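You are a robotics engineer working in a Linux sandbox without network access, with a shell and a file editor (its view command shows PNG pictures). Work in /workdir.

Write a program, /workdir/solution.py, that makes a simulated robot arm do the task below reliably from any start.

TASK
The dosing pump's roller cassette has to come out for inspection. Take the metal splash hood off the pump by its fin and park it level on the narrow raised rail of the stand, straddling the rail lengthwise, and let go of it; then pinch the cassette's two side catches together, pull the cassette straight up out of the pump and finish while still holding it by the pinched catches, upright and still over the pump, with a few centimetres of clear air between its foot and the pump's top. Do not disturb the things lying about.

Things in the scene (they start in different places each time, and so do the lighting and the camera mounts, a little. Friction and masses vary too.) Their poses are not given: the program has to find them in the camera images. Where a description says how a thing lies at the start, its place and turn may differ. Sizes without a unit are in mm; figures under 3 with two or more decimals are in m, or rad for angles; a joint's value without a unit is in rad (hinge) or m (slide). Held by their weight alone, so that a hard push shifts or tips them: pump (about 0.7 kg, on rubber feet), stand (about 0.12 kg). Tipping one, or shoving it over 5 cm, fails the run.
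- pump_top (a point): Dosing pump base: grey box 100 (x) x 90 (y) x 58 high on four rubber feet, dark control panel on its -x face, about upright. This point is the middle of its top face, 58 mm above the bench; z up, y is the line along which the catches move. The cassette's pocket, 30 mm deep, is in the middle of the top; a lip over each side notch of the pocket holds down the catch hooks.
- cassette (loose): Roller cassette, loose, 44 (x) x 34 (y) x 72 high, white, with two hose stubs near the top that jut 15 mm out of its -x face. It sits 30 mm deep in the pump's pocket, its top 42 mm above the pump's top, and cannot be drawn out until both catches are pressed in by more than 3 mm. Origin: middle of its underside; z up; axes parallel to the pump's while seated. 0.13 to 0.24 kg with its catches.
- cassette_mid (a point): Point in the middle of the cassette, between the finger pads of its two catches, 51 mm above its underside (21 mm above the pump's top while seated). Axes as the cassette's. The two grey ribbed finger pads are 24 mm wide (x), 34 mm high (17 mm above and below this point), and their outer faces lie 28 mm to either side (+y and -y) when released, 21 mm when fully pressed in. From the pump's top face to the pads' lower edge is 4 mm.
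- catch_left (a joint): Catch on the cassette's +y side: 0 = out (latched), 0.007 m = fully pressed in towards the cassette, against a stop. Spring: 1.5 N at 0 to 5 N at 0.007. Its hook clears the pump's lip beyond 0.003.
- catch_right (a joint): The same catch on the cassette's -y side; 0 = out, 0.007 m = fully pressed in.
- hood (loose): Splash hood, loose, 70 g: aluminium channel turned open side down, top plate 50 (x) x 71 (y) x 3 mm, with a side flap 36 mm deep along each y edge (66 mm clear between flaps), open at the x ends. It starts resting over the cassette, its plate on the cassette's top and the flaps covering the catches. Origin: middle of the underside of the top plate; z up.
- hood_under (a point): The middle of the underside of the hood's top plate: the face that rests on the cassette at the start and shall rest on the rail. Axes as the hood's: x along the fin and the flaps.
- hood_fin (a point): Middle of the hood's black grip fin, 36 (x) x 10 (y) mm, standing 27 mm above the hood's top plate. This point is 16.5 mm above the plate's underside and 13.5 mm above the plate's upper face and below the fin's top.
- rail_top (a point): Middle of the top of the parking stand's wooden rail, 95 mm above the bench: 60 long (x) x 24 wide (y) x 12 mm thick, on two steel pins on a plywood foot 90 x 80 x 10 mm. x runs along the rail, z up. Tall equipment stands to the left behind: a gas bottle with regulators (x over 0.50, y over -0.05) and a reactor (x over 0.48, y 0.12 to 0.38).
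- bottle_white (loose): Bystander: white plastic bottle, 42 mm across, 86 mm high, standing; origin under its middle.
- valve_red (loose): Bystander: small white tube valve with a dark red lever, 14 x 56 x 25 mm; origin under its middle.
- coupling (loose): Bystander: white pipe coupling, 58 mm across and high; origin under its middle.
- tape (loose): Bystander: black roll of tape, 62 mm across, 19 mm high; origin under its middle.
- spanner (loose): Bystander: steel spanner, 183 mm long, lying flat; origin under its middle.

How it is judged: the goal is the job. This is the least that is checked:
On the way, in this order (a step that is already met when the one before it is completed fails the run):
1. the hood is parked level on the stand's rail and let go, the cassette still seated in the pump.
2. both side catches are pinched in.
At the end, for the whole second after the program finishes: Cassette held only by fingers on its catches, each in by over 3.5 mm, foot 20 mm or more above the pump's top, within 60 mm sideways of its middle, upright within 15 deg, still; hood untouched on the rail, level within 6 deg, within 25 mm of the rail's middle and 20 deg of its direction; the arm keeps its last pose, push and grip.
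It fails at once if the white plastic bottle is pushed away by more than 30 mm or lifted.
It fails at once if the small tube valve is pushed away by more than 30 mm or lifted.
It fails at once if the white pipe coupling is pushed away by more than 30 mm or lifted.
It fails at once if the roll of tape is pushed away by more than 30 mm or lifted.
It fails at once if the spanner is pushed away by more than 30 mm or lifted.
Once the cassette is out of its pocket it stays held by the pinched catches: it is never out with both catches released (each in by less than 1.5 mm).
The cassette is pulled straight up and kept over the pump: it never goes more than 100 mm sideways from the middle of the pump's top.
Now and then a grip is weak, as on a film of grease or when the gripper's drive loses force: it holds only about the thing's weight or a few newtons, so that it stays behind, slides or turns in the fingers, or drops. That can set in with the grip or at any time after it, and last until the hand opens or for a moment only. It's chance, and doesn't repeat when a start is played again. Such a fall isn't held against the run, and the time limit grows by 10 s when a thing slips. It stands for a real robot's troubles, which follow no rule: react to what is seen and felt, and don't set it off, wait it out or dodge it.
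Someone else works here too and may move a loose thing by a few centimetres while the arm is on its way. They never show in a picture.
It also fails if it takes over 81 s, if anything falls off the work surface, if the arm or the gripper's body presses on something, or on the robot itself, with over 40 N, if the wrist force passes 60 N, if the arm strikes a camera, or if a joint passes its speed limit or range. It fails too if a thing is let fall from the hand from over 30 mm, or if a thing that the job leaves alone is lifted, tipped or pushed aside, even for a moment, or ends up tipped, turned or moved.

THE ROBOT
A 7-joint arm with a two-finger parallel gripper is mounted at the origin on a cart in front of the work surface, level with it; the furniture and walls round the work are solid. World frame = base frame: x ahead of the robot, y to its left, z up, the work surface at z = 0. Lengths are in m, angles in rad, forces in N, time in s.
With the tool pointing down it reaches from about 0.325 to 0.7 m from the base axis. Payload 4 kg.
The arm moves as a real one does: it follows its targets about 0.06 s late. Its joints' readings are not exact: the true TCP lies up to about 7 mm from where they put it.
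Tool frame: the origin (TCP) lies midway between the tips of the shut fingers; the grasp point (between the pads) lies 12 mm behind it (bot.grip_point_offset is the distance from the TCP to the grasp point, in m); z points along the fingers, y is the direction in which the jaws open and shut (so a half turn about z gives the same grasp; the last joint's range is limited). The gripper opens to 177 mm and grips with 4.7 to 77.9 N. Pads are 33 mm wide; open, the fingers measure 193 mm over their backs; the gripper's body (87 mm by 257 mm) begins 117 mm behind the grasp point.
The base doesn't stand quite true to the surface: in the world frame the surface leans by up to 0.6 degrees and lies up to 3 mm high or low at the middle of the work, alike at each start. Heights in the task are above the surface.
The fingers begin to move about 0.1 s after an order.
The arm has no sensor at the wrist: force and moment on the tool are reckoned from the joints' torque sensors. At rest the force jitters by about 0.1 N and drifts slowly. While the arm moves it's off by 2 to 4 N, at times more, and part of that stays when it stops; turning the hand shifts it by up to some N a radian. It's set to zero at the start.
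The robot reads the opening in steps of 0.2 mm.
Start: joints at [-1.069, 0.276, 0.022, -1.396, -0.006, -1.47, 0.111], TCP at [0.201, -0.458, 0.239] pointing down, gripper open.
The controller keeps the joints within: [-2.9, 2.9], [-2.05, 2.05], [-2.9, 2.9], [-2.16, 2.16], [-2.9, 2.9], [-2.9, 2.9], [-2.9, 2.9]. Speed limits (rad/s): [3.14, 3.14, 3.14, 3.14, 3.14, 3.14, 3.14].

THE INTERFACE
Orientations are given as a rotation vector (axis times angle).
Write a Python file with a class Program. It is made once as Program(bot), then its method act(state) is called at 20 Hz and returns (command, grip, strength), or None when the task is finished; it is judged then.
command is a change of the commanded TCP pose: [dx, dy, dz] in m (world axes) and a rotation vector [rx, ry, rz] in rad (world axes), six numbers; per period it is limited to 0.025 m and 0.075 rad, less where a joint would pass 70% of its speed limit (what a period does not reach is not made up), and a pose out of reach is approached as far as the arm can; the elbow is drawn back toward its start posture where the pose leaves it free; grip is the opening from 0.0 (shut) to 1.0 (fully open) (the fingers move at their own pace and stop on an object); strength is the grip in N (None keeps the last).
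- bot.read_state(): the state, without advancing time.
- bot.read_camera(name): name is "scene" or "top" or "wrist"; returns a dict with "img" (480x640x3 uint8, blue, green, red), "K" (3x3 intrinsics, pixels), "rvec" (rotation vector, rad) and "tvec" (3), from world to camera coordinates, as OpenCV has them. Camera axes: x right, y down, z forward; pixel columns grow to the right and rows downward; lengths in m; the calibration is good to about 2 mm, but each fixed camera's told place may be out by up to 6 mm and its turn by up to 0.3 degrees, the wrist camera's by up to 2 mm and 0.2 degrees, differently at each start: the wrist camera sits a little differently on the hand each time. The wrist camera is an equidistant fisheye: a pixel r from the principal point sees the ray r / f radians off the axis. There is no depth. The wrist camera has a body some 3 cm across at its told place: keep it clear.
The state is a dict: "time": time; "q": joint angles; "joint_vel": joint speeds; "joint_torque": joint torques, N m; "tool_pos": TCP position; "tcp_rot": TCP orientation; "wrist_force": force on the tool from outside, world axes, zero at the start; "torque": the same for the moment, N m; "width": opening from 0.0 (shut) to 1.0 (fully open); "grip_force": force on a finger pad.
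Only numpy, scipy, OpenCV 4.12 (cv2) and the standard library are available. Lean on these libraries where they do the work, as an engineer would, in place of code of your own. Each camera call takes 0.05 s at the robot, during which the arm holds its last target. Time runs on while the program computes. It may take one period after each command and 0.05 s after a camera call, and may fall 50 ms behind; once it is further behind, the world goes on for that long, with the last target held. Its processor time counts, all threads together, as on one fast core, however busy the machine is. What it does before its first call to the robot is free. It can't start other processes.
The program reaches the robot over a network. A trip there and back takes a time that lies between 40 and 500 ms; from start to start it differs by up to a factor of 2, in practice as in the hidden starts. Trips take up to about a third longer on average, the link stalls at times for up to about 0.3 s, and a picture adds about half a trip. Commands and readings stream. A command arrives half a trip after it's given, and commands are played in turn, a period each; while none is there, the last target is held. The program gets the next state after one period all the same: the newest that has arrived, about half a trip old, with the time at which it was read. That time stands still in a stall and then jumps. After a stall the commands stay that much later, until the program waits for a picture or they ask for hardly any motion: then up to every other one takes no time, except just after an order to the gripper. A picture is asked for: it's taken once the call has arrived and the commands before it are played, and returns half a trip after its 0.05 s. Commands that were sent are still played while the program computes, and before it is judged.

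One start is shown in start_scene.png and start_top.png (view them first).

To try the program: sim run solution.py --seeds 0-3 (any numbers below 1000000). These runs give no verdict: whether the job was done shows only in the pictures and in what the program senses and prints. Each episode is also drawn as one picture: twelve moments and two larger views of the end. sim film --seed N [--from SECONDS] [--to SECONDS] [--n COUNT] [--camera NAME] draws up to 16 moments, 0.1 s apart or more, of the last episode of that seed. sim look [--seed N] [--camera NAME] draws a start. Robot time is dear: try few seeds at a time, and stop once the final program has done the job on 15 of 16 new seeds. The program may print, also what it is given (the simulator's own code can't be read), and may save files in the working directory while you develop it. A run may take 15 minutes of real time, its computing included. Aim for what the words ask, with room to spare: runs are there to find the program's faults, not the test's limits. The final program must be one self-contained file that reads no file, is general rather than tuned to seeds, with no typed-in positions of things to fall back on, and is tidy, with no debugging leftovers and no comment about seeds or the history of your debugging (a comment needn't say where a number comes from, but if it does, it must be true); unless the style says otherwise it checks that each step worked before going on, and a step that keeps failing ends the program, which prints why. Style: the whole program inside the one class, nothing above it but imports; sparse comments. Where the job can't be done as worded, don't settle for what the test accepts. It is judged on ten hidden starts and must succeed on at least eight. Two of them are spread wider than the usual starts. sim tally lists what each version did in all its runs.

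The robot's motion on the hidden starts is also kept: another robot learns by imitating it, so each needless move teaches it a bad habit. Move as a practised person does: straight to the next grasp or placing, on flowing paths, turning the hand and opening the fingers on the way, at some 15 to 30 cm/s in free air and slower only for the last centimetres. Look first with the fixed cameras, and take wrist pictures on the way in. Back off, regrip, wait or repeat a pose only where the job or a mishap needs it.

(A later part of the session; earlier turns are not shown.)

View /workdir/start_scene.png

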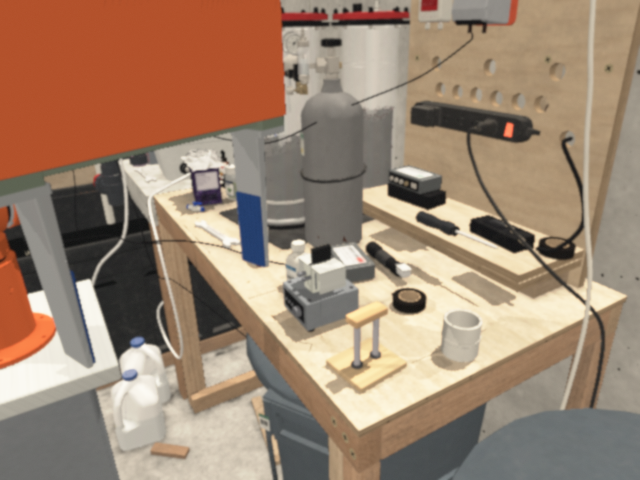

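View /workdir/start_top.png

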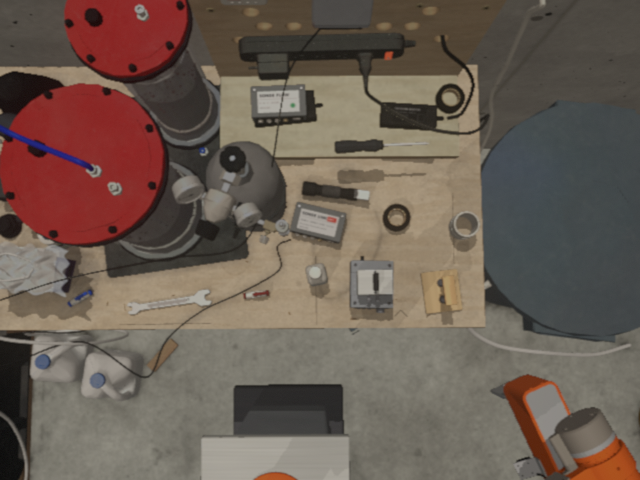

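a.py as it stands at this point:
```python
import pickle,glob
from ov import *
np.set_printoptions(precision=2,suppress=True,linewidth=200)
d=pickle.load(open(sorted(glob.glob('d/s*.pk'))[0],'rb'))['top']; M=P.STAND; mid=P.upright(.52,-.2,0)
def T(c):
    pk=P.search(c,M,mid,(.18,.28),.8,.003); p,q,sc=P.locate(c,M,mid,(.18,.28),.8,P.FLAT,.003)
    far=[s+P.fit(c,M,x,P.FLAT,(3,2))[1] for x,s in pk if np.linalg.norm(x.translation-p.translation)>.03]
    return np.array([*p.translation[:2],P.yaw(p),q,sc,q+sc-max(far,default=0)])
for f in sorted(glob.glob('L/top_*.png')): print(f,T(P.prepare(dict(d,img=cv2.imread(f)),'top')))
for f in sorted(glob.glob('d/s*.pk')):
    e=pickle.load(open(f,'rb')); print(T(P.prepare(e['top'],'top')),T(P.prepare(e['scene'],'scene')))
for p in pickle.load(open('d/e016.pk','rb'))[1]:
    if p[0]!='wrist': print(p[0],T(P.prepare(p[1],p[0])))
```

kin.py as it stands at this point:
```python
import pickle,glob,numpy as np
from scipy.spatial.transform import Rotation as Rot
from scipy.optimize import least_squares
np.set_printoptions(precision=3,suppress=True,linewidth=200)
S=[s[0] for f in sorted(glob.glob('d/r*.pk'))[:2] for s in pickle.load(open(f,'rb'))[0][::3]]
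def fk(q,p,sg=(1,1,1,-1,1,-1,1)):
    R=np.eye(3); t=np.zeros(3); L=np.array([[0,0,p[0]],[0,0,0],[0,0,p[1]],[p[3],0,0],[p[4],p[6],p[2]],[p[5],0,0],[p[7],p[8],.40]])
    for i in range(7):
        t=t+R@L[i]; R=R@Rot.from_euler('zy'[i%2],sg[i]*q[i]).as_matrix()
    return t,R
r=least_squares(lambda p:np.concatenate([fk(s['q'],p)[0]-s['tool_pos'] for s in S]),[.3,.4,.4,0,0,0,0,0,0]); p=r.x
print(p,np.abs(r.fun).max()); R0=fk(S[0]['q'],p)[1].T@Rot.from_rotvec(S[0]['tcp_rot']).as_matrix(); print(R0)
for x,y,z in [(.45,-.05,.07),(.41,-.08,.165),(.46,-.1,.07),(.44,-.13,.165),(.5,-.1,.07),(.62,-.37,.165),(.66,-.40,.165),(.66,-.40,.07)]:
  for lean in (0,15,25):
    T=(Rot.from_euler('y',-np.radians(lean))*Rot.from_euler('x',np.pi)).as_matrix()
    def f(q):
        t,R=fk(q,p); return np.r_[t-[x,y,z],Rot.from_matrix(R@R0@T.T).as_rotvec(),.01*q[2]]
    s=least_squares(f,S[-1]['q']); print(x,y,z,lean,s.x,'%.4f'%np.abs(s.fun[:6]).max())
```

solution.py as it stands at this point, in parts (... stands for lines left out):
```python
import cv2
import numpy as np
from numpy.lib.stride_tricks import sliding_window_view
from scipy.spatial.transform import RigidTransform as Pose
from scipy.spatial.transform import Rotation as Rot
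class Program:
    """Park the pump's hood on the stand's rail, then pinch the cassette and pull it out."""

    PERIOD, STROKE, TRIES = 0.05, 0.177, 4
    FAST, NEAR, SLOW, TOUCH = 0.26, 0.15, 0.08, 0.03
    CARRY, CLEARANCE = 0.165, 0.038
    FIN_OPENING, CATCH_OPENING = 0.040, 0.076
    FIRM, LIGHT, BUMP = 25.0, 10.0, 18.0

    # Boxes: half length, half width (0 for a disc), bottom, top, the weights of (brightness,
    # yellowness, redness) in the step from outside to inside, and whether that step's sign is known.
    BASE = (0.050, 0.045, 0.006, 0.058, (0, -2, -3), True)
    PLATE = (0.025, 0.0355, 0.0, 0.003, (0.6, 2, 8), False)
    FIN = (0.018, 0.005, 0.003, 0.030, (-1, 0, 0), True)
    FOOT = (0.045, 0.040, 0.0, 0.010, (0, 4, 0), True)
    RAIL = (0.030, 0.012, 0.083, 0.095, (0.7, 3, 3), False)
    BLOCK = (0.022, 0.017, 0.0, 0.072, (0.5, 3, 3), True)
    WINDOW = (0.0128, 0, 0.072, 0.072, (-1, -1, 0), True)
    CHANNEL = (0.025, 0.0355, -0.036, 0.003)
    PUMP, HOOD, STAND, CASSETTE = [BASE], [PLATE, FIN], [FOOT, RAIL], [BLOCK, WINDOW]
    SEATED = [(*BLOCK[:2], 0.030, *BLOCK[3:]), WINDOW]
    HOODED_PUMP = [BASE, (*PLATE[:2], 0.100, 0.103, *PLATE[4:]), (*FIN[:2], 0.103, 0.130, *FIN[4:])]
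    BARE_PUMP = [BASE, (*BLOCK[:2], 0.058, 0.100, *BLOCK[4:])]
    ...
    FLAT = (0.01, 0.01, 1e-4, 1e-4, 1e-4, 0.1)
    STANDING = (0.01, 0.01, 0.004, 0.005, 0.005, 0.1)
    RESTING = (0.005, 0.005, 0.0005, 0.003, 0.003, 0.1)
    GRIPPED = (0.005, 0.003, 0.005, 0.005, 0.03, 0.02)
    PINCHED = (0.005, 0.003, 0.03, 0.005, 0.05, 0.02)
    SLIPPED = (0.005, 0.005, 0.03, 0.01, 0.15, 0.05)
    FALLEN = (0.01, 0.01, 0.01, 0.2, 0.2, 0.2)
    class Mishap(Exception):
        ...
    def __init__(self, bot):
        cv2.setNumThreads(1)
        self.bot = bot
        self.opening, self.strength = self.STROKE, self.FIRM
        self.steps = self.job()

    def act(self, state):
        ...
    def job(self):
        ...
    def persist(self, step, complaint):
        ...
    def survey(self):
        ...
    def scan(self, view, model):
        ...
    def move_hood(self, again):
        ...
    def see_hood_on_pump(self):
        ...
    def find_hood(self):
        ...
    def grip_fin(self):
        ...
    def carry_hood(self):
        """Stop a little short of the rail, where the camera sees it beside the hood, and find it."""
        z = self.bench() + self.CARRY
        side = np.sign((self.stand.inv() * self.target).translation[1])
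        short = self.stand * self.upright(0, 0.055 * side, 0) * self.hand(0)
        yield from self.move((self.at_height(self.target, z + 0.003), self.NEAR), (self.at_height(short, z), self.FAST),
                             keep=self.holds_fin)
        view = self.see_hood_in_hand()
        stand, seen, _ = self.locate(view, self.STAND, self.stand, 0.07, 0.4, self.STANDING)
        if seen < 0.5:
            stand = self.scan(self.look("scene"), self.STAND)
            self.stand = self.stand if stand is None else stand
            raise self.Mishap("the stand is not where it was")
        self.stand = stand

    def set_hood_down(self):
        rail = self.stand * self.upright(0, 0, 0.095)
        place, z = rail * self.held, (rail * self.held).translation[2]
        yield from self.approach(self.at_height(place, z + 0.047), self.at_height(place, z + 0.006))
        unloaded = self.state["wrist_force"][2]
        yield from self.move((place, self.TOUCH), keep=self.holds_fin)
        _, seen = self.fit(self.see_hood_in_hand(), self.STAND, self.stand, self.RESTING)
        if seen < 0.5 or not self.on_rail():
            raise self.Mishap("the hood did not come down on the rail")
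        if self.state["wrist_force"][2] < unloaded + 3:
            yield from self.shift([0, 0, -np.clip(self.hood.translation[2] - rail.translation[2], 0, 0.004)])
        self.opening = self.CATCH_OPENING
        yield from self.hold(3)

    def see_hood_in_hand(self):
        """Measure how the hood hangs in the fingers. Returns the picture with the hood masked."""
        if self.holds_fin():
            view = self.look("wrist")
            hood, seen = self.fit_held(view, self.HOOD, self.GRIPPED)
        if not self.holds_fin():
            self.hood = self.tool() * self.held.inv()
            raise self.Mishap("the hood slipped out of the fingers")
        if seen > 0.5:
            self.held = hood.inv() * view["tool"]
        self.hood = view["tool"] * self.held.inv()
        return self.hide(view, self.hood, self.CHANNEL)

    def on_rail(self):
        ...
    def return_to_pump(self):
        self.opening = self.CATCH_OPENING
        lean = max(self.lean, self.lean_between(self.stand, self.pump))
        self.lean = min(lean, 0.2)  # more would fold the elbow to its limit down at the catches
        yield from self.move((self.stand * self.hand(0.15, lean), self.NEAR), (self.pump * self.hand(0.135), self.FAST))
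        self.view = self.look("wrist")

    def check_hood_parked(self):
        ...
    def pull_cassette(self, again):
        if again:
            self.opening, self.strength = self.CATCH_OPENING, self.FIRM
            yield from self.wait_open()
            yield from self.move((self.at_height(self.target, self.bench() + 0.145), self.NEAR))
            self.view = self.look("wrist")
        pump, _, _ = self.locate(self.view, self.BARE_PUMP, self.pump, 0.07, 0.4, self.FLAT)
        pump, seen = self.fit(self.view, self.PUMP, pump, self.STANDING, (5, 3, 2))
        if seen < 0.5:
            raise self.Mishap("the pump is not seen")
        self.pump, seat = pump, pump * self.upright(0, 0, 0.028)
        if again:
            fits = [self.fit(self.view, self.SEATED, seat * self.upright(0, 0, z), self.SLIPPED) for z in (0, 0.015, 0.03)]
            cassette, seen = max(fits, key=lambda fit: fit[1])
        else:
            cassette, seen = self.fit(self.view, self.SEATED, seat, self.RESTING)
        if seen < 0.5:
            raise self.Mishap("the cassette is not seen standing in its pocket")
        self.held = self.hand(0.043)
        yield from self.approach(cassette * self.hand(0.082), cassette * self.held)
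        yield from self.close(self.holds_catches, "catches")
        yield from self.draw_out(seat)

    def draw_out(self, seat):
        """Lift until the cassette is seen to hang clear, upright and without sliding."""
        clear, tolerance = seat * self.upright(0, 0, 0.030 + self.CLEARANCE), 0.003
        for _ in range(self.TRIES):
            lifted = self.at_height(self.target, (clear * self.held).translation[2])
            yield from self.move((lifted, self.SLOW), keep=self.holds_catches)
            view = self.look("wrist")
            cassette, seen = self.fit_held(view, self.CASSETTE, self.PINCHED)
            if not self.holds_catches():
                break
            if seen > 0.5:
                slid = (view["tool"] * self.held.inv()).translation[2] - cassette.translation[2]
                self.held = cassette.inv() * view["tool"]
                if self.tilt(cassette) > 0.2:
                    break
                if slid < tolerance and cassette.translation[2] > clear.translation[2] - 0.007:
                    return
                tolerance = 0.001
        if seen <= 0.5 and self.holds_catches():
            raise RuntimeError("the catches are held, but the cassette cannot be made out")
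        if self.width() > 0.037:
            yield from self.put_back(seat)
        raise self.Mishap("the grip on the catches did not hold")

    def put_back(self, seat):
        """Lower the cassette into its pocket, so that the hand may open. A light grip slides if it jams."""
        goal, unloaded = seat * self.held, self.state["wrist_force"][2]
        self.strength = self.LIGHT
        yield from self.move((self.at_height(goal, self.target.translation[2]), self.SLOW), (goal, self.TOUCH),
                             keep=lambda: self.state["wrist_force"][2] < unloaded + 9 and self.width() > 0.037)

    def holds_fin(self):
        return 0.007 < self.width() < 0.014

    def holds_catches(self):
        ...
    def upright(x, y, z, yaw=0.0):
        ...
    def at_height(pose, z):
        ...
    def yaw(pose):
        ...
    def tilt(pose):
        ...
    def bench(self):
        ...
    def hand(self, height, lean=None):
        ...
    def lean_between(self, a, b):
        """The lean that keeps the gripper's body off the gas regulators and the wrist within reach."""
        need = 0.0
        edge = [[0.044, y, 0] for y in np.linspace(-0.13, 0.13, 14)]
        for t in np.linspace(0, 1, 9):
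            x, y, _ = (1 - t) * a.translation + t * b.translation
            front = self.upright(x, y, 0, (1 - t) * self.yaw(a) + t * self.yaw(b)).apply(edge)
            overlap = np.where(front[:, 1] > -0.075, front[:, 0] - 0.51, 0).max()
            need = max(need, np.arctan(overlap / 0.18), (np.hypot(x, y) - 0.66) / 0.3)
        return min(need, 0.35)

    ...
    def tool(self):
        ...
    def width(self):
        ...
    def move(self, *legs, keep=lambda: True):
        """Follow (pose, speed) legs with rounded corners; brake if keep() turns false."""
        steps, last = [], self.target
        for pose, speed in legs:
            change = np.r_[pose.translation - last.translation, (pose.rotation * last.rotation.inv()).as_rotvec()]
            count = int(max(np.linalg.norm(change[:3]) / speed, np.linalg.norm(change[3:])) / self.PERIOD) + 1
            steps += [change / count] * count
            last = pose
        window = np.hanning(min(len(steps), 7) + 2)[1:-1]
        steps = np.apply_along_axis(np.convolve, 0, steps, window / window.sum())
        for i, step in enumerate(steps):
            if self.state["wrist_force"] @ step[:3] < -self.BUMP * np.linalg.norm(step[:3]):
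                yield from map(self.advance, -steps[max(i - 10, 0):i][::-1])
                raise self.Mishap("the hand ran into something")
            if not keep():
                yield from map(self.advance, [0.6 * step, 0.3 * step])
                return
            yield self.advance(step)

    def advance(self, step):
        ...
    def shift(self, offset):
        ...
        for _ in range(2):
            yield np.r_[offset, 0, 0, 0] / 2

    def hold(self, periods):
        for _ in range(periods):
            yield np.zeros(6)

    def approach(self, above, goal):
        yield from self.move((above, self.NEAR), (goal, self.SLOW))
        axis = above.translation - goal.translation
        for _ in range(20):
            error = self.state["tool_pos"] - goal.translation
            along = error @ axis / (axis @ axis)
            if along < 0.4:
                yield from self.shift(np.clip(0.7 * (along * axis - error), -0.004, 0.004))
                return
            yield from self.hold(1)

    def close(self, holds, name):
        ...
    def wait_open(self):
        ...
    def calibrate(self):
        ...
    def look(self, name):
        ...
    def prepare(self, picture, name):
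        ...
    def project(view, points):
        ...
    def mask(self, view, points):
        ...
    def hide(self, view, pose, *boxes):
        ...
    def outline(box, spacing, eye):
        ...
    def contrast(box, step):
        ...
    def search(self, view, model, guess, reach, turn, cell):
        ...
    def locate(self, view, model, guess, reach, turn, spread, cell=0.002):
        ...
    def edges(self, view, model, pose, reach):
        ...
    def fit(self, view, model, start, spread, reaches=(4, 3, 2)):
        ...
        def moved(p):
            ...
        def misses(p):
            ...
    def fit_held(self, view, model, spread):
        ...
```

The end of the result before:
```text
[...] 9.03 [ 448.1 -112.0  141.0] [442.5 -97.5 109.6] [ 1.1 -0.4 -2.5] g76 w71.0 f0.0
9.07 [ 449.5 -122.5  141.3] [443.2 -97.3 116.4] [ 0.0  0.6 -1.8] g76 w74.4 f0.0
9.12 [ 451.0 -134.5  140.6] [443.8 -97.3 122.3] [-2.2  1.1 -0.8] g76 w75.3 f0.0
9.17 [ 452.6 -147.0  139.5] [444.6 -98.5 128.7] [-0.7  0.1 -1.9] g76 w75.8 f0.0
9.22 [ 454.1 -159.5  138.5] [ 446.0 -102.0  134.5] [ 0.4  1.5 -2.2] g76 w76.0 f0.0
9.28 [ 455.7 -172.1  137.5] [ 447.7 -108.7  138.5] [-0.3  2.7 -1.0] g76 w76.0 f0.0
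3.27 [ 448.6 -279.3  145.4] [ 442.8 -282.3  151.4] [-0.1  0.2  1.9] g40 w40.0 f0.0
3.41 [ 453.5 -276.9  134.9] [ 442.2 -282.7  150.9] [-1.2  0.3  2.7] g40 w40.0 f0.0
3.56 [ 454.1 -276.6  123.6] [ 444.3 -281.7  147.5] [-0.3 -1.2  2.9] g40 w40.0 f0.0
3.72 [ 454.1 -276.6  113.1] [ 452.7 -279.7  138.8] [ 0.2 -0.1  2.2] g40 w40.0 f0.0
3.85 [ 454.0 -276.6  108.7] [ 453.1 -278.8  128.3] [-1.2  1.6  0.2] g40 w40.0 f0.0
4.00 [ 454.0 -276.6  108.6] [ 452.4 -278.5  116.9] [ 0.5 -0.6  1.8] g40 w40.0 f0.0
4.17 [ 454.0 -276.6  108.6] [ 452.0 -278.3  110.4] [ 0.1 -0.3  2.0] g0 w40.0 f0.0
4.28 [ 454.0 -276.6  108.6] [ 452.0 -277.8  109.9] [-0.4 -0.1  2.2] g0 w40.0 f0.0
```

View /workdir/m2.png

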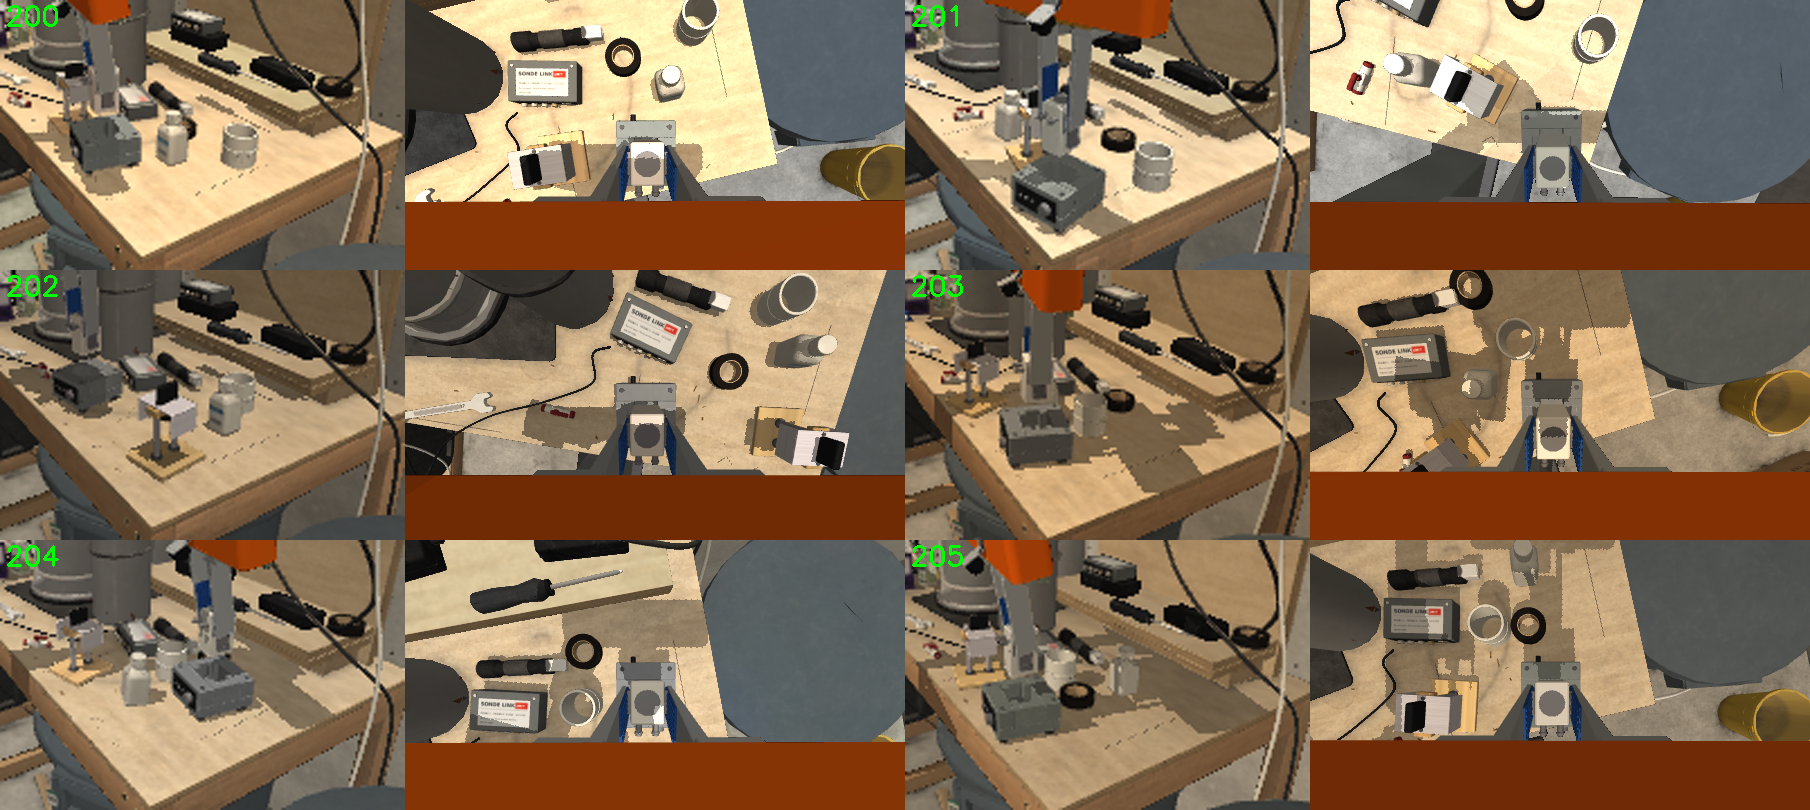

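```bash
cd /workdir; cat > a.py <<'E'
import pickle,numpy as np
np.set_printoptions(precision=2,suppress=True,linewidth=200)
for n in (15,18,10):
    log=pickle.load(open('d/e%03d.pk'%n,'rb'))[0]
    v=np.array([np.abs(l[0]['joint_vel']).max() for l in log]); i=v.argmax(); print(n)
    for st,p,g in log[max(i-7,0):i+3]: print('%.2f'%st['time'],st['joint_vel'],st['q'],st['cmd']*20)
E
python3 a.py
```

```text
15
5.49 [ 0.67 -0.59 -0.35 -0.9  -0.12  0.59  1.36] [-0.7   0.34  0.14 -1.53  0.19 -0.99 -0.71] [-0.1   0.21 -0.    0.    0.   -0.99]
5.55 [ 0.72 -0.57 -0.3  -0.86 -0.22  0.57  1.46] [-0.66  0.31  0.12 -1.58  0.18 -0.96 -0.63] [-0.1   0.21 -0.    0.    0.   -0.99]
5.58 [ 0.74 -0.56 -0.27 -0.84 -0.26  0.55  1.5 ] [-0.64  0.29  0.11 -1.6   0.17 -0.95 -0.59] [-0.1   0.21 -0.    0.    0.   -0.99]
5.64 [ 0.8  -0.53 -0.3  -0.79 -0.32  0.49  1.57] [-0.59  0.26  0.09 -1.65  0.15 -0.91 -0.49] [-0.1   0.2  -0.    0.    0.   -0.95]
5.69 [ 0.8  -0.51 -0.33 -0.76 -0.46  0.46  1.72] [-0.55  0.23  0.08 -1.69  0.13 -0.89 -0.41] [-0.09  0.18 -0.    0.    0.   -0.83]
5.73 [ 0.82 -0.49 -0.3  -0.73 -0.52  0.42  1.77] [-0.52  0.21  0.06 -1.72  0.11 -0.87 -0.34] [-0.07  0.13 -0.    0.    0.   -0.62]
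5.78 [ 0.84 -0.47 -0.26 -0.7  -0.58  0.37  1.88] [-0.48  0.19  0.05 -1.75  0.09 -0.85 -0.26] [-0.04  0.08 -0.    0.    0.   -0.37]
5.84 [ 0.85 -0.45 -0.2  -0.66 -0.68  0.29  1.98] [-0.43  0.16  0.04 -1.8   0.05 -0.83 -0.13] [-0.02  0.03 -0.    0.    0.   -0.16]
5.90 [ 0.78 -0.4  -0.13 -0.59 -0.69  0.19  1.93] [-0.38  0.14  0.03 -1.84  0.01 -0.82 -0.01] [-0.    0.01 -0.    0.    0.   -0.04]
5.93 [ 0.72 -0.36 -0.1  -0.53 -0.66  0.16  1.84] [-0.35  0.12  0.02 -1.85 -0.02 -0.81  0.05] [ 0.    0.01 -0.    0.   -0.    0.01]
18
9.10 [-0.13 -0.06  0.05  0.21 -0.   -0.26 -0.37] [-0.41  0.45  0.05 -1.43 -0.02 -1.26 -0.13] [-0.08 -0.23 -0.03 -0.01  0.01  0.93]
9.16 [-0.27 -0.01  0.07  0.16  0.   -0.15 -0.71] [-0.42  0.45  0.06 -1.42 -0.02 -1.27 -0.16] [-0.08 -0.23 -0.03 -0.01  0.01  0.93]
9.21 [-0.39  0.    0.09  0.09 -0.04 -0.05 -1.  ] [-0.44  0.45  0.06 -1.42 -0.02 -1.27 -0.2 ] [-0.08 -0.23 -0.03 -0.01  0.01  0.93]
9.26 [-0.47  0.03  0.1   0.1  -0.07 -0.03 -1.2 ] [-0.46  0.45  0.07 -1.41 -0.02 -1.28 -0.26] [-0.08 -0.23 -0.03 -0.01  0.01  0.93]
9.31 [-0.51  0.09  0.11  0.08 -0.07  0.   -1.29] [-0.48  0.45  0.07 -1.41 -0.03 -1.28 -0.32] [-0.08 -0.23 -0.03 -0.01  0.01  0.93]
9.37 [-0.52  0.11  0.12  0.1  -0.07  0.   -1.3 ] [-0.51  0.46  0.08 -1.4  -0.03 -1.28 -0.4 ] [-0.08 -0.23 -0.03 -0.01  0.01  0.9 ]
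9.42 [-0.51  0.12  0.12  0.12 -0.08 -0.01 -1.31] [-0.54  0.46  0.08 -1.4  -0.03 -1.28 -0.46] [-0.07 -0.2  -0.02 -0.01  0.    0.78]
9.46 [-0.51  0.13  0.13  0.13 -0.08 -0.01 -1.32] [-0.56  0.47  0.09 -1.39 -0.04 -1.28 -0.52] [-0.05 -0.15 -0.02 -0.01  0.    0.58]
9.51 [-0.5   0.15  0.13  0.15 -0.08 -0.02 -1.31] [-0.58  0.48  0.1  -1.39 -0.04 -1.28 -0.58] [-0.03 -0.09 -0.01 -0.    0.    0.35]
9.56 [-0.48  0.13  0.12  0.14 -0.08 -0.04 -1.21] [-0.61  0.48  0.1  -1.38 -0.05 -1.28 -0.65] [-0.01 -0.04 -0.   -0.    0.    0.15]
10
Traceback (most recent call last):
  File "/workdir/a.py", line 6, in <module>
    for st,p,g in log[max(i-7,0):i+3]: print('%.2f'%st['time'],st['joint_vel'],st['q'],st['cmd']*20)
                                                                                       ~~^^^^^^^
KeyError: 'cmd'
```

```bash
cd /workdir; cat > kin.py <<'E'
import pickle,glob,numpy as np
from scipy.spatial.transform import Rotation as Rot
from scipy.optimize import least_squares,brentq
np.set_printoptions(precision=3,suppress=True,linewidth=200)
S=[s[0] for n in (7,10,11,14,15,19,21) for s in pickle.load(open('d/e%03d.pk'%n,'rb'))[0][::14]]
def fk(q,p,sg=(1,1,1,-1,1,-1,1)):
    R=np.eye(3); t=np.zeros(3)
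    for i in range(7):
        t=t+R@p[3*i:3*i+3]; R=R@Rot.from_euler('zy'[i%2],sg[i]*q[i]).as_matrix()
    return t+R@p[21:],R@np.diag([-1,-1,1])
p=least_squares(lambda p:np.concatenate([fk(s['q'],p)[0]-s['tool_pos'] for s in S]+[1e-4*p]),np.zeros(24)); print(np.abs(p.fun).max()); p=p.x
def ik(x,y,z,lean,yaw):
    T=Rot.from_euler('xyz',[np.pi,-lean,yaw]).as_matrix()
    def f(q):
        t,R=fk(q,p); return np.r_[t-[x,y,z],Rot.from_matrix(R@T.T).as_rotvec(),.01*q[2]]
    s=least_squares(f,S[-1]['q']); return s.x,np.abs(s.fun[:6]).max()
for x,y in [(.42,-.05),(.44,-.1),(.46,-.1),(.48,-.1),(.5,-.1),(.52,-.12),(.44,-.25)]:
    print(x,y,'r %.3f'%np.hypot(x,y),[[round(float(ik(x,y,z,l,-.25)[0][3]),2) for l in (0,.1,.2,.3,.35)] for z in (.064,.10)])
for x,y in [(.6,-.36),(.62,-.38),(.65,-.40),(.67,-.42)]:
    l=min((np.hypot(x,y)-.66)/.3,.35)
    print(x,y,'%.2f'%l,[(round(float(ik(x,y,.168,l,yaw)[0][3]),2),round(float(ik(x,y,.168,l,yaw)[1]),4)) for yaw in (-.4,0,.45)])
E
python3 kin.py
```

```text
2.242899996509681e-05
0.42 -0.05 r 0.423 [[-1.93, -2.04, -2.15, -2.27, -2.33], [-1.88, -1.98, -2.09, -2.2, -2.26]]
0.44 -0.1 r 0.451 [[-1.85, -1.96, -2.07, -2.19, -2.25], [-1.8, -1.91, -2.02, -2.13, -2.19]]
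0.46 -0.1 r 0.471 [[-1.8, -1.91, -2.02, -2.14, -2.2], [-1.74, -1.86, -1.97, -2.08, -2.14]]
0.48 -0.1 r 0.490 [[-1.74, -1.86, -1.97, -2.09, -2.15], [-1.69, -1.8, -1.92, -2.04, -2.1]]
0.5 -0.1 r 0.510 [[-1.68, -1.8, -1.92, -2.04, -2.1], [-1.63, -1.75, -1.87, -1.99, -2.05]]
0.52 -0.12 r 0.534 [[-1.61, -1.73, -1.85, -1.97, -2.04], [-1.56, -1.68, -1.8, -1.92, -1.98]]
0.44 -0.25 r 0.506 [[-1.69, -1.8, -1.91, -2.01, -2.06], [-1.64, -1.75, -1.86, -1.96, -2.01]]
0.6 -0.36 0.13 [(-1.01, 0.0), (-0.97, 0.0), (-0.88, 0.0)]
0.62 -0.38 0.22 [(-1.05, 0.0), (-0.98, 0.0), (-0.83, 0.0)]
0.65 -0.4 0.34 [(-1.11, 0.0), (-1.0, 0.0), (-0.75, 0.0)]
0.67 -0.42 0.35 [(-1.0, 0.0), (-0.87, 0.0), (-0.57, 0.0)]
```

```bash
cd /workdir; python3 - <<'E'
s=open('solution.py').read()
def rep(a,b):
    global s
    assert s.count(a)==1,(a,s.count(a)); s=s.replace(a,b)
rep('''        self.lean = min(lean, 0.2)  # more would fold the elbow to its limit down at the catches
''','''        self.lean = min(lean, max(0.2, self.lean_between(self.pump, self.pump)))
''')
rep('''        """The lean that keeps the gripper's body off the gas regulators and the wrist within reach."""
        need = 0.0
''','''        """The lean that keeps the gripper's body off the gas regulators and the wrist within
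        reach on the way from a to b, as far as the elbow's range allows."""
        need, limit = 0.0, 0.35
''')
rep('''        return min(need, 0.35)
''','''            limit = min(limit, 2.3 * (np.hypot(x, y) - 0.35))
        return min(need, limit)
''')
rep('''            count = int(max(np.linalg.norm(change[:3]) / speed, np.linalg.norm(change[3:])) / self.PERIOD) + 1
''','''            swing = np.arctan2(*pose.translation[1::-1]) - np.arctan2(*last.translation[1::-1])
            duration = max(np.linalg.norm(change[:3]) / speed, np.linalg.norm(change[3:]), abs(change[5] - swing) / 1.3)
            count = int(duration / self.PERIOD) + 1
''')
rep("0.055 * side","0.05 * side")
a=s.index("    def set_hood_down"); b=s.index("    def see_hood_in_hand")
s=s[:a]+'''    def set_hood_down(self):
        place = self.stand * self.upright(0, 0, 0.095) * self.held
        z = place.translation[2]
        yield from self.approach(self.at_height(place, z + 0.047), self.at_height(place, z + 0.006), self.holds_fin)
        unloaded = self.state["wrist_force"][2]
        yield from self.move((place, self.TOUCH), keep=self.holds_fin)
        view = self.see_hood_in_hand()
        _, seen = self.fit(view, self.STAND, self.stand, self.RESTING)
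        other, other_seen, _ = self.locate(view, self.STAND, self.stand, 0.04, 0.2, self.RESTING)
        if other_seen > max(seen + 0.15, 0.8):
            self.stand, seen = other, other_seen
        if seen < 0.5 or not self.on_rail():
            raise self.Mishap("the hood did not come down on the rail")
        gap = (self.stand.inv() * self.tool() * self.held.inv()).translation[2] - 0.095
        if gap > 0.001 and self.state["wrist_force"][2] < unloaded + 3:
            yield from self.shift([0, 0, 0.001 - min(gap, 0.005)])
        self.opening = self.CATCH_OPENING
        yield from self.hold(3)

'''+s[b:]
rep('''    def approach(self, above, goal):
        yield from self.move((above, self.NEAR), (goal, self.SLOW))
        axis = above.translation - goal.translation
        for _ in range(20):
''','''    def approach(self, above, goal, keep=lambda: True):
        """Come down on a goal and take out the arm's sideways lag."""
        yield from self.move((above, self.NEAR), (goal, self.SLOW), keep=keep)
        axis = above.translation - goal.translation
        for _ in range(20 * keep()):
''')
rep("FIRM, LIGHT, BUMP = 25.0, 10.0, 18.0","FIN_GRIP, CATCH_GRIP, LIGHT_GRIP, BUMP = 15.0, 25.0, 10.0, 18.0")
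rep("self.STROKE, self.FIRM","self.STROKE, self.FIN_GRIP")
rep('''        if again:
            self.opening, self.strength = self.CATCH_OPENING, self.FIRM
''','''        self.opening, self.strength = self.CATCH_OPENING, self.CATCH_GRIP
        if again:
''')
rep("self.strength = self.LIGHT\n","self.strength = self.LIGHT_GRIP\n")
a=s.index("    def draw_out"); b=s.index("    def put_back")
s=s[:a]+'''    def draw_out(self, seat):
        """Lift until the cassette is seen to hang clear, upright and without sliding."""
        clear, tolerance, crooked = seat * self.upright(0, 0, 0.030 + self.CLEARANCE), 0.003, False
        for _ in range(self.TRIES):
            goal = clear * self.held
            if not crooked:
                goal = self.at_height(self.target, goal.translation[2])
            yield from self.move((goal, self.SLOW), keep=self.holds_catches)
            view = self.look("wrist")
            if not self.holds_catches():
                break
            cassette, seen = self.fit_held(view, self.CASSETTE, self.PINCHED)
            if seen < 0.5:
                continue
            slid = (view["tool"] * self.held.inv()).translation[2] - cassette.translation[2]
            air = (seat.inv() * cassette).translation[2] - 0.030
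            self.held, crooked = cassette.inv() * view["tool"], air > 0.005 and self.tilt(cassette) > 0.14
            if slid < tolerance and air > self.CLEARANCE - 0.007 and not crooked:
                print(f"Done: hood parked, cassette held {1000 * air:.0f} mm above the pump.")
                return
            tolerance = 0.001
        else:
            if seen < 0.5:
                raise RuntimeError("the catches are held, but the cassette cannot be made out")
        if self.width() > 0.037:
            yield from self.put_back(seat)
        raise self.Mishap("the grip on the catches did not hold")

'''+s[b:]
open('solution.py','w').write(s)
E
sed -n 1,400p solution.py
```

```text
import cv2
import numpy as np
from numpy.lib.stride_tricks import sliding_window_view
from scipy.spatial.transform import RigidTransform as Pose
from scipy.spatial.transform import Rotation as Rot


class Program:
    """Park the pump's hood on the stand's rail, then pinch the cassette and pull it out."""

    PERIOD, STROKE, TRIES = 0.05, 0.177, 4
    FAST, NEAR, SLOW, TOUCH = 0.26, 0.15, 0.08, 0.03
    CARRY, CLEARANCE = 0.165, 0.038
    FIN_OPENING, CATCH_OPENING = 0.040, 0.076
    FIN_GRIP, CATCH_GRIP, LIGHT_GRIP, BUMP = 15.0, 25.0, 10.0, 18.0

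    # Boxes: half length, half width (0 for a disc), bottom, top, the weights of (brightness,
    # yellowness, redness) in the step from outside to inside, and whether that step's sign is known.
    BASE = (0.050, 0.045, 0.006, 0.058, (0, -2, -3), True)
    PLATE = (0.025, 0.0355, 0.0, 0.003, (0.6, 2, 8), False)
    FIN = (0.018, 0.005, 0.003, 0.030, (-1, 0, 0), True)
    FOOT = (0.045, 0.040, 0.0, 0.010, (0, 4, 0), True)
    RAIL = (0.030, 0.012, 0.083, 0.095, (0.7, 3, 3), False)
    BLOCK = (0.022, 0.017, 0.0, 0.072, (0.5, 3, 3), True)
    WINDOW = (0.0128, 0, 0.072, 0.072, (-1, -1, 0), True)
    CHANNEL = (0.025, 0.0355, -0.036, 0.003)
    PUMP, HOOD, STAND, CASSETTE = [BASE], [PLATE, FIN], [FOOT, RAIL], [BLOCK, WINDOW]
    SEATED = [(*BLOCK[:2], 0.030, *BLOCK[3:]), WINDOW]
    HOODED_PUMP = [BASE, (*PLATE[:2], 0.100, 0.103, *PLATE[4:]), (*FIN[:2], 0.103, 0.130, *FIN[4:])]
    BARE_PUMP = [BASE, (*BLOCK[:2], 0.058, 0.100, *BLOCK[4:])]

    # How far a fit may stray from its start in x, y, z, roll, pitch and yaw.
    FLAT = (0.01, 0.01, 1e-4, 1e-4, 1e-4, 0.1)
    STANDING = (0.01, 0.01, 0.004, 0.005, 0.005, 0.1)
    RESTING = (0.005, 0.005, 0.0005, 0.003, 0.003, 0.1)
    GRIPPED = (0.005, 0.003, 0.005, 0.005, 0.03, 0.02)
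    PINCHED = (0.005, 0.003, 0.03, 0.005, 0.05, 0.02)
    SLIPPED = (0.005, 0.005, 0.03, 0.01, 0.15, 0.05)
    FALLEN = (0.01, 0.01, 0.01, 0.2, 0.2, 0.2)

    class Mishap(Exception):
        """A step went wrong and is worth another try."""

    def __init__(self, bot):
        cv2.setNumThreads(1)
        self.bot = bot
        self.opening, self.strength = self.STROKE, self.FIN_GRIP
        self.steps = self.job()

    def act(self, state):
        self.state = state
        try:
            return next(self.steps), self.opening / self.STROKE, self.strength
        except StopIteration:
            return None
        except RuntimeError as error:
            print("Stopped:", error)
            return None

    # ---- the job

    def job(self):
        self.target = self.tool()
        self.calibrate()
        self.survey()
        yield from self.persist(self.move_hood, "the hood could not be parked")
        yield from self.persist(self.pull_cassette, "the cassette could not be drawn out")

    def persist(self, step, complaint):
        for attempt in range(self.TRIES):
            try:
                return (yield from step(attempt > 0))
            except self.Mishap as mishap:
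                print("Mishap:", mishap)
        raise RuntimeError(f"{complaint} in {self.TRIES} tries")

    def survey(self):
        for name in ("top", "top", "scene"):
            view = self.look(name)
            self.pump, self.stand = self.scan(view, self.HOODED_PUMP), self.scan(view, self.STAND)
            if self.pump is not None and self.stand is not None:
                self.hood = self.pump * self.upright(0, 0, 0.1)
                self.lean = self.lean_between(self.pump, self.stand)
                return
        raise RuntimeError("the fixed cameras do not show both the pump and the stand")

    def scan(self, view, model):
        """Look for a thing over all of the bench that the arm reaches."""
        pose, seen, score = self.locate(view, model, self.upright(0.52, -0.2, 0), (0.18, 0.28), 0.8, self.FLAT, 0.003)
        return pose if seen + score > 0.7 else None

    def move_hood(self, again):
        if not self.holds_fin():
            self.opening = self.FIN_OPENING
            if not again:
                yield from self.move((self.hood * self.hand(0.05), self.FAST))
            if again or not self.see_hood_on_pump():
                yield from self.find_hood()
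            if not self.on_rail():
                yield from self.grip_fin()
        if self.holds_fin():
            yield from self.carry_hood()
            yield from self.set_hood_down()
        yield from self.return_to_pump()
        self.check_hood_parked()

    def see_hood_on_pump(self):
        view = self.look("wrist")
        pump, _, _ = self.locate(view, self.HOODED_PUMP, self.pump, 0.07, 0.4, self.FLAT)
        hood = pump * self.upright(0, 0, 0.1)
        pump, pump_seen = self.fit(self.hide(view, hood, self.PLATE), self.PUMP, pump, self.STANDING, (6, 4, 2))
        hood, _ = self.fit(view, self.HOOD, self.at_height(hood, pump.translation[2] + 0.1), self.RESTING, (6, 4, 2))
        hood, hood_seen = self.fit(view, self.HOOD, hood, self.STANDING, (2, 2))
        if min(pump_seen, hood_seen) < 0.5:
            return False
        self.pump = self.at_height(pump, (pump.translation[2] + hood.translation[2] - 0.1) / 2)
        self.hood, _ = self.fit(view, self.HOOD, self.at_height(hood, self.bench() + 0.1), self.RESTING, (2, 2))
        return True

    def find_hood(self):
        """Look for the hood, fin up, on the pump, the rail or the bench, and end above it."""
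        if self.target.translation[2] < self.bench() + 0.145:
            yield from self.move((self.at_height(self.target, self.bench() + 0.155), self.NEAR))
        viewpoints = [(-0.06, 0), (-0.1, -0.07), (-0.1, 0.07)]
        for _ in range(2 * self.TRIES):
            view, fits = self.look("wrist"), []
            for z in (0.098, 0.036):
                near = self.upright(*self.hood.translation[:2], self.bench() + z)
                fits.append(self.locate(view, self.HOOD, near, 0.15, np.pi / 2, self.FALLEN, 0.003))
            hood, seen, score = max(fits, key=lambda fit: fit[1] + fit[2])
            if seen > 0.7 and score > 0.2 and self.tilt(hood) < 0.6:
                self.hood, self.lean = hood, self.lean_between(hood, self.stand)
                above = self.upright(*hood.translation[:2], self.bench(), self.yaw(hood)) * self.hand(0.155)
                error = above.inv() * self.target
                if np.linalg.norm(error.translation) < 0.04 and error.rotation.magnitude() < 0.4:
                    return
            elif viewpoints:
                x, y = self.hood.translation[:2] + viewpoints.pop(0)
                above = self.upright(max(x, 0.38), y, self.bench()) * self.hand(0.18)
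            else:
                break
            yield from self.move((above, self.FAST))
        raise RuntimeError("the hood is not lying fin up anywhere near where it was lost")

    def grip_fin(self):
        self.lean = max(self.lean, self.lean_between(self.hood, self.stand))
        self.held = self.hand(0.011)
        yield from self.approach(self.hood * self.hand(0.041), self.hood * self.held)
        yield from self.close(self.holds_fin, "fin")

    def carry_hood(self):
        """Stop a little short of the rail, where the camera sees it beside the hood, and find it."""
        z = self.bench() + self.CARRY
        side = np.sign((self.stand.inv() * self.target).translation[1])
        short = self.stand * self.upright(0, 0.05 * side, 0) * self.hand(0)
        yield from self.move((self.at_height(self.target, z + 0.003), self.NEAR), (self.at_height(short, z), self.FAST),
                             keep=self.holds_fin)
        view = self.see_hood_in_hand()
        stand, seen, _ = self.locate(view, self.STAND, self.stand, 0.07, 0.4, self.STANDING)
        if seen < 0.5:
            stand = self.scan(self.look("scene"), self.STAND)
            self.stand = self.stand if stand is None else stand
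            raise self.Mishap("the stand is not where it was")
        self.stand = stand

    def set_hood_down(self):
        place = self.stand * self.upright(0, 0, 0.095) * self.held
        z = place.translation[2]
        yield from self.approach(self.at_height(place, z + 0.047), self.at_height(place, z + 0.006), self.holds_fin)
        unloaded = self.state["wrist_force"][2]
        yield from self.move((place, self.TOUCH), keep=self.holds_fin)
        view = self.see_hood_in_hand()
        _, seen = self.fit(view, self.STAND, self.stand, self.RESTING)
        other, other_seen, _ = self.locate(view, self.STAND, self.stand, 0.04, 0.2, self.RESTING)
        if other_seen > max(seen + 0.15, 0.8):
            self.stand, seen = other, other_seen
        if seen < 0.5 or not self.on_rail():
            raise self.Mishap("the hood did not come down on the rail")
        gap = (self.stand.inv() * self.tool() * self.held.inv()).translation[2] - 0.095
        if gap > 0.001 and self.state["wrist_force"][2] < unloaded + 3:
            yield from self.shift([0, 0, 0.001 - min(gap, 0.005)])
        self.opening = self.CATCH_OPENING
        yield from self.hold(3)

    def see_hood_in_hand(self):
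        """Measure how the hood hangs in the fingers. Returns the picture with the hood masked."""
        if self.holds_fin():
            view = self.look("wrist")
            hood, seen = self.fit_held(view, self.HOOD, self.GRIPPED)
        if not self.holds_fin():
            self.hood = self.tool() * self.held.inv()
            raise self.Mishap("the hood slipped out of the fingers")
        if seen > 0.5:
            self.held = hood.inv() * view["tool"]
        self.hood = view["tool"] * self.held.inv()
        return self.hide(view, self.hood, self.CHANNEL)

    def on_rail(self):
        offset = self.stand.inv() * self.hood
        return (np.all(np.abs(offset.translation - [0, 0, 0.095]) < [0.012, 0.007, 0.008])
                and self.tilt(offset) < 0.09 and abs(self.yaw(offset)) < 0.15)

    def return_to_pump(self):
        self.opening = self.CATCH_OPENING
        lean = max(self.lean, self.lean_between(self.stand, self.pump))
        self.lean = min(lean, max(0.2, self.lean_between(self.pump, self.pump)))
        yield from self.move((self.stand * self.hand(0.15, lean), self.NEAR), (self.pump * self.hand(0.135), self.FAST))
        self.view = self.look("wrist")

    def check_hood_parked(self):
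        self.hood = self.stand * self.upright(0, 0, 0.095)
        for name in ("wrist", "top", "scene"):
            view = self.view if name == "wrist" else self.look(name)
            _, seen, score = self.locate(view, self.HOOD, self.hood, 0.018, 0.1, self.FLAT)
            if seen + score > 1:
                return
        raise self.Mishap("the hood is not seen on the rail")

    def pull_cassette(self, again):
        self.opening, self.strength = self.CATCH_OPENING, self.CATCH_GRIP
        if again:
            yield from self.wait_open()
            yield from self.move((self.at_height(self.target, self.bench() + 0.145), self.NEAR))
            self.view = self.look("wrist")
        pump, _, _ = self.locate(self.view, self.BARE_PUMP, self.pump, 0.07, 0.4, self.FLAT)
        pump, seen = self.fit(self.view, self.PUMP, pump, self.STANDING, (5, 3, 2))
        if seen < 0.5:
            raise self.Mishap("the pump is not seen")
        self.pump, seat = pump, pump * self.upright(0, 0, 0.028)
        if again:
            fits = [self.fit(self.view, self.SEATED, seat * self.upright(0, 0, z), self.SLIPPED) for z in (0, 0.015, 0.03)]
            cassette, seen = max(fits, key=lambda fit: fit[1])
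        else:
            cassette, seen = self.fit(self.view, self.SEATED, seat, self.RESTING)
        if seen < 0.5:
            raise self.Mishap("the cassette is not seen standing in its pocket")
        self.held = self.hand(0.043)
        yield from self.approach(cassette * self.hand(0.082), cassette * self.held)
        yield from self.close(self.holds_catches, "catches")
        yield from self.draw_out(seat)

    def draw_out(self, seat):
        """Lift until the cassette is seen to hang clear, upright and without sliding."""
        clear, tolerance, crooked = seat * self.upright(0, 0, 0.030 + self.CLEARANCE), 0.003, False
        for _ in range(self.TRIES):
            goal = clear * self.held
            if not crooked:
                goal = self.at_height(self.target, goal.translation[2])
            yield from self.move((goal, self.SLOW), keep=self.holds_catches)
            view = self.look("wrist")
            if not self.holds_catches():
                break
            cassette, seen = self.fit_held(view, self.CASSETTE, self.PINCHED)
            if seen < 0.5:
                continue
            slid = (view["tool"] * self.held.inv()).translation[2] - cassette.translation[2]
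            air = (seat.inv() * cassette).translation[2] - 0.030
            self.held, crooked = cassette.inv() * view["tool"], air > 0.005 and self.tilt(cassette) > 0.14
            if slid < tolerance and air > self.CLEARANCE - 0.007 and not crooked:
                print(f"Done: hood parked, cassette held {1000 * air:.0f} mm above the pump.")
                return
            tolerance = 0.001
        else:
            if seen < 0.5:
                raise RuntimeError("the catches are held, but the cassette cannot be made out")
        if self.width() > 0.037:
            yield from self.put_back(seat)
        raise self.Mishap("the grip on the catches did not hold")

    def put_back(self, seat):
        """Lower the cassette into its pocket, so that the hand may open. A light grip slides if it jams."""
        goal, unloaded = seat * self.held, self.state["wrist_force"][2]
        self.strength = self.LIGHT_GRIP
        yield from self.move((self.at_height(goal, self.target.translation[2]), self.SLOW), (goal, self.TOUCH),
                             keep=lambda: self.state["wrist_force"][2] < unloaded + 9 and self.width() > 0.037)

    def holds_fin(self):
        return 0.007 < self.width() < 0.014

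    def holds_catches(self):
        return 0.037 < self.width() < 0.045

    # ---- geometry

    @staticmethod
    def upright(x, y, z, yaw=0.0):
        return Pose.from_components([x, y, z], Rot.from_euler("z", yaw))

    @staticmethod
    def at_height(pose, z):
        return Pose.from_components([*pose.translation[:2], z], pose.rotation)

    @staticmethod
    def yaw(pose):
        matrix = pose.as_matrix()
        return np.arctan2(-matrix[0, 1], matrix[1, 1])

    @staticmethod
    def tilt(pose):
        return np.arccos(np.clip(pose.as_matrix()[2, 2], -1, 1))

    def bench(self):
        return self.pump.translation[2]

    def hand(self, height, lean=None):
        """The tool's pose over a thing's origin, jaws along its y, leaning back about the jaw axis."""
        lean = self.lean if lean is None else lean
        return Pose.from_components([0, 0, height], Rot.from_euler("xy", [np.pi, -lean]))

    def lean_between(self, a, b):
        """The lean that keeps the gripper's body off the gas regulators and the wrist within
        reach on the way from a to b, as far as the elbow's range allows."""
        need, limit = 0.0, 0.35
        edge = [[0.044, y, 0] for y in np.linspace(-0.13, 0.13, 14)]
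        for t in np.linspace(0, 1, 9):
            x, y, _ = (1 - t) * a.translation + t * b.translation
            front = self.upright(x, y, 0, (1 - t) * self.yaw(a) + t * self.yaw(b)).apply(edge)
            overlap = np.where(front[:, 1] > -0.075, front[:, 0] - 0.51, 0).max()
            need = max(need, np.arctan(overlap / 0.18), (np.hypot(x, y) - 0.66) / 0.3)
            limit = min(limit, 2.3 * (np.hypot(x, y) - 0.35))
        return min(need, limit)

    # ---- motion

    def tool(self):
        return Pose.from_components(self.state["tool_pos"], Rot.from_rotvec(self.state["tcp_rot"]))

    def width(self):
        return self.state["width"] * self.STROKE

    def move(self, *legs, keep=lambda: True):
        """Follow (pose, speed) legs with rounded corners; brake if keep() turns false."""
        steps, last = [], self.target
        for pose, speed in legs:
            change = np.r_[pose.translation - last.translation, (pose.rotation * last.rotation.inv()).as_rotvec()]
            swing = np.arctan2(*pose.translation[1::-1]) - np.arctan2(*last.translation[1::-1])
            duration = max(np.linalg.norm(change[:3]) / speed, np.linalg.norm(change[3:]), abs(change[5] - swing) / 1.3)
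            count = int(duration / self.PERIOD) + 1
            steps += [change / count] * count
            last = pose
        window = np.hanning(min(len(steps), 7) + 2)[1:-1]
        steps = np.apply_along_axis(np.convolve, 0, steps, window / window.sum())
        for i, step in enumerate(steps):
            if self.state["wrist_force"] @ step[:3] < -self.BUMP * np.linalg.norm(step[:3]):
                yield from map(self.advance, -steps[max(i - 10, 0):i][::-1])
                raise self.Mishap("the hand ran into something")
            if not keep():
                yield from map(self.advance, [0.6 * step, 0.3 * step])
                return
            yield self.advance(step)

    def advance(self, step):
        self.target = Pose.from_components(self.target.translation + step[:3], Rot.from_rotvec(step[3:]) * self.target.rotation)
        return step

    def shift(self, offset):
        """Make up for a small tracking error; the target stays as it is."""
        for _ in range(2):
            yield np.r_[offset, 0, 0, 0] / 2

    def hold(self, periods):
        for _ in range(periods):
            yield np.zeros(6)

    def approach(self, above, goal, keep=lambda: True):
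        """Come down on a goal and take out the arm's sideways lag."""
        yield from self.move((above, self.NEAR), (goal, self.SLOW), keep=keep)
        axis = above.translation - goal.translation
        for _ in range(20 * keep()):
            error = self.state["tool_pos"] - goal.translation
            along = error @ axis / (axis @ axis)
            if along < 0.4:
                yield from self.shift(np.clip(0.7 * (along * axis - error), -0.004, 0.004))
                return
            yield from self.hold(1)

    def close(self, holds, name):
        """Close until the grip is felt to be firm; a feeble grip is taken anew."""
        opening = self.opening
        for _ in range(2):
            self.opening = 0.0
            for _ in range(26):
                yield from self.hold(1)
                if holds() and self.state["grip_force"] > 0.7 * self.strength:
                    return
            self.opening = opening
            yield from self.wait_open()
        raise self.Mishap(f"the fingers did not close firmly on the {name}")

    def wait_open(self):
        for _ in range(30):
            if self.width() > self.opening - 0.008:
                return
            yield from self.hold(1)
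        raise RuntimeError("the fingers do not open")

    # ---- vision

    def calibrate(self):
        """Take the camera's place from the resting hand, and its sideways error from the blue pads."""
```

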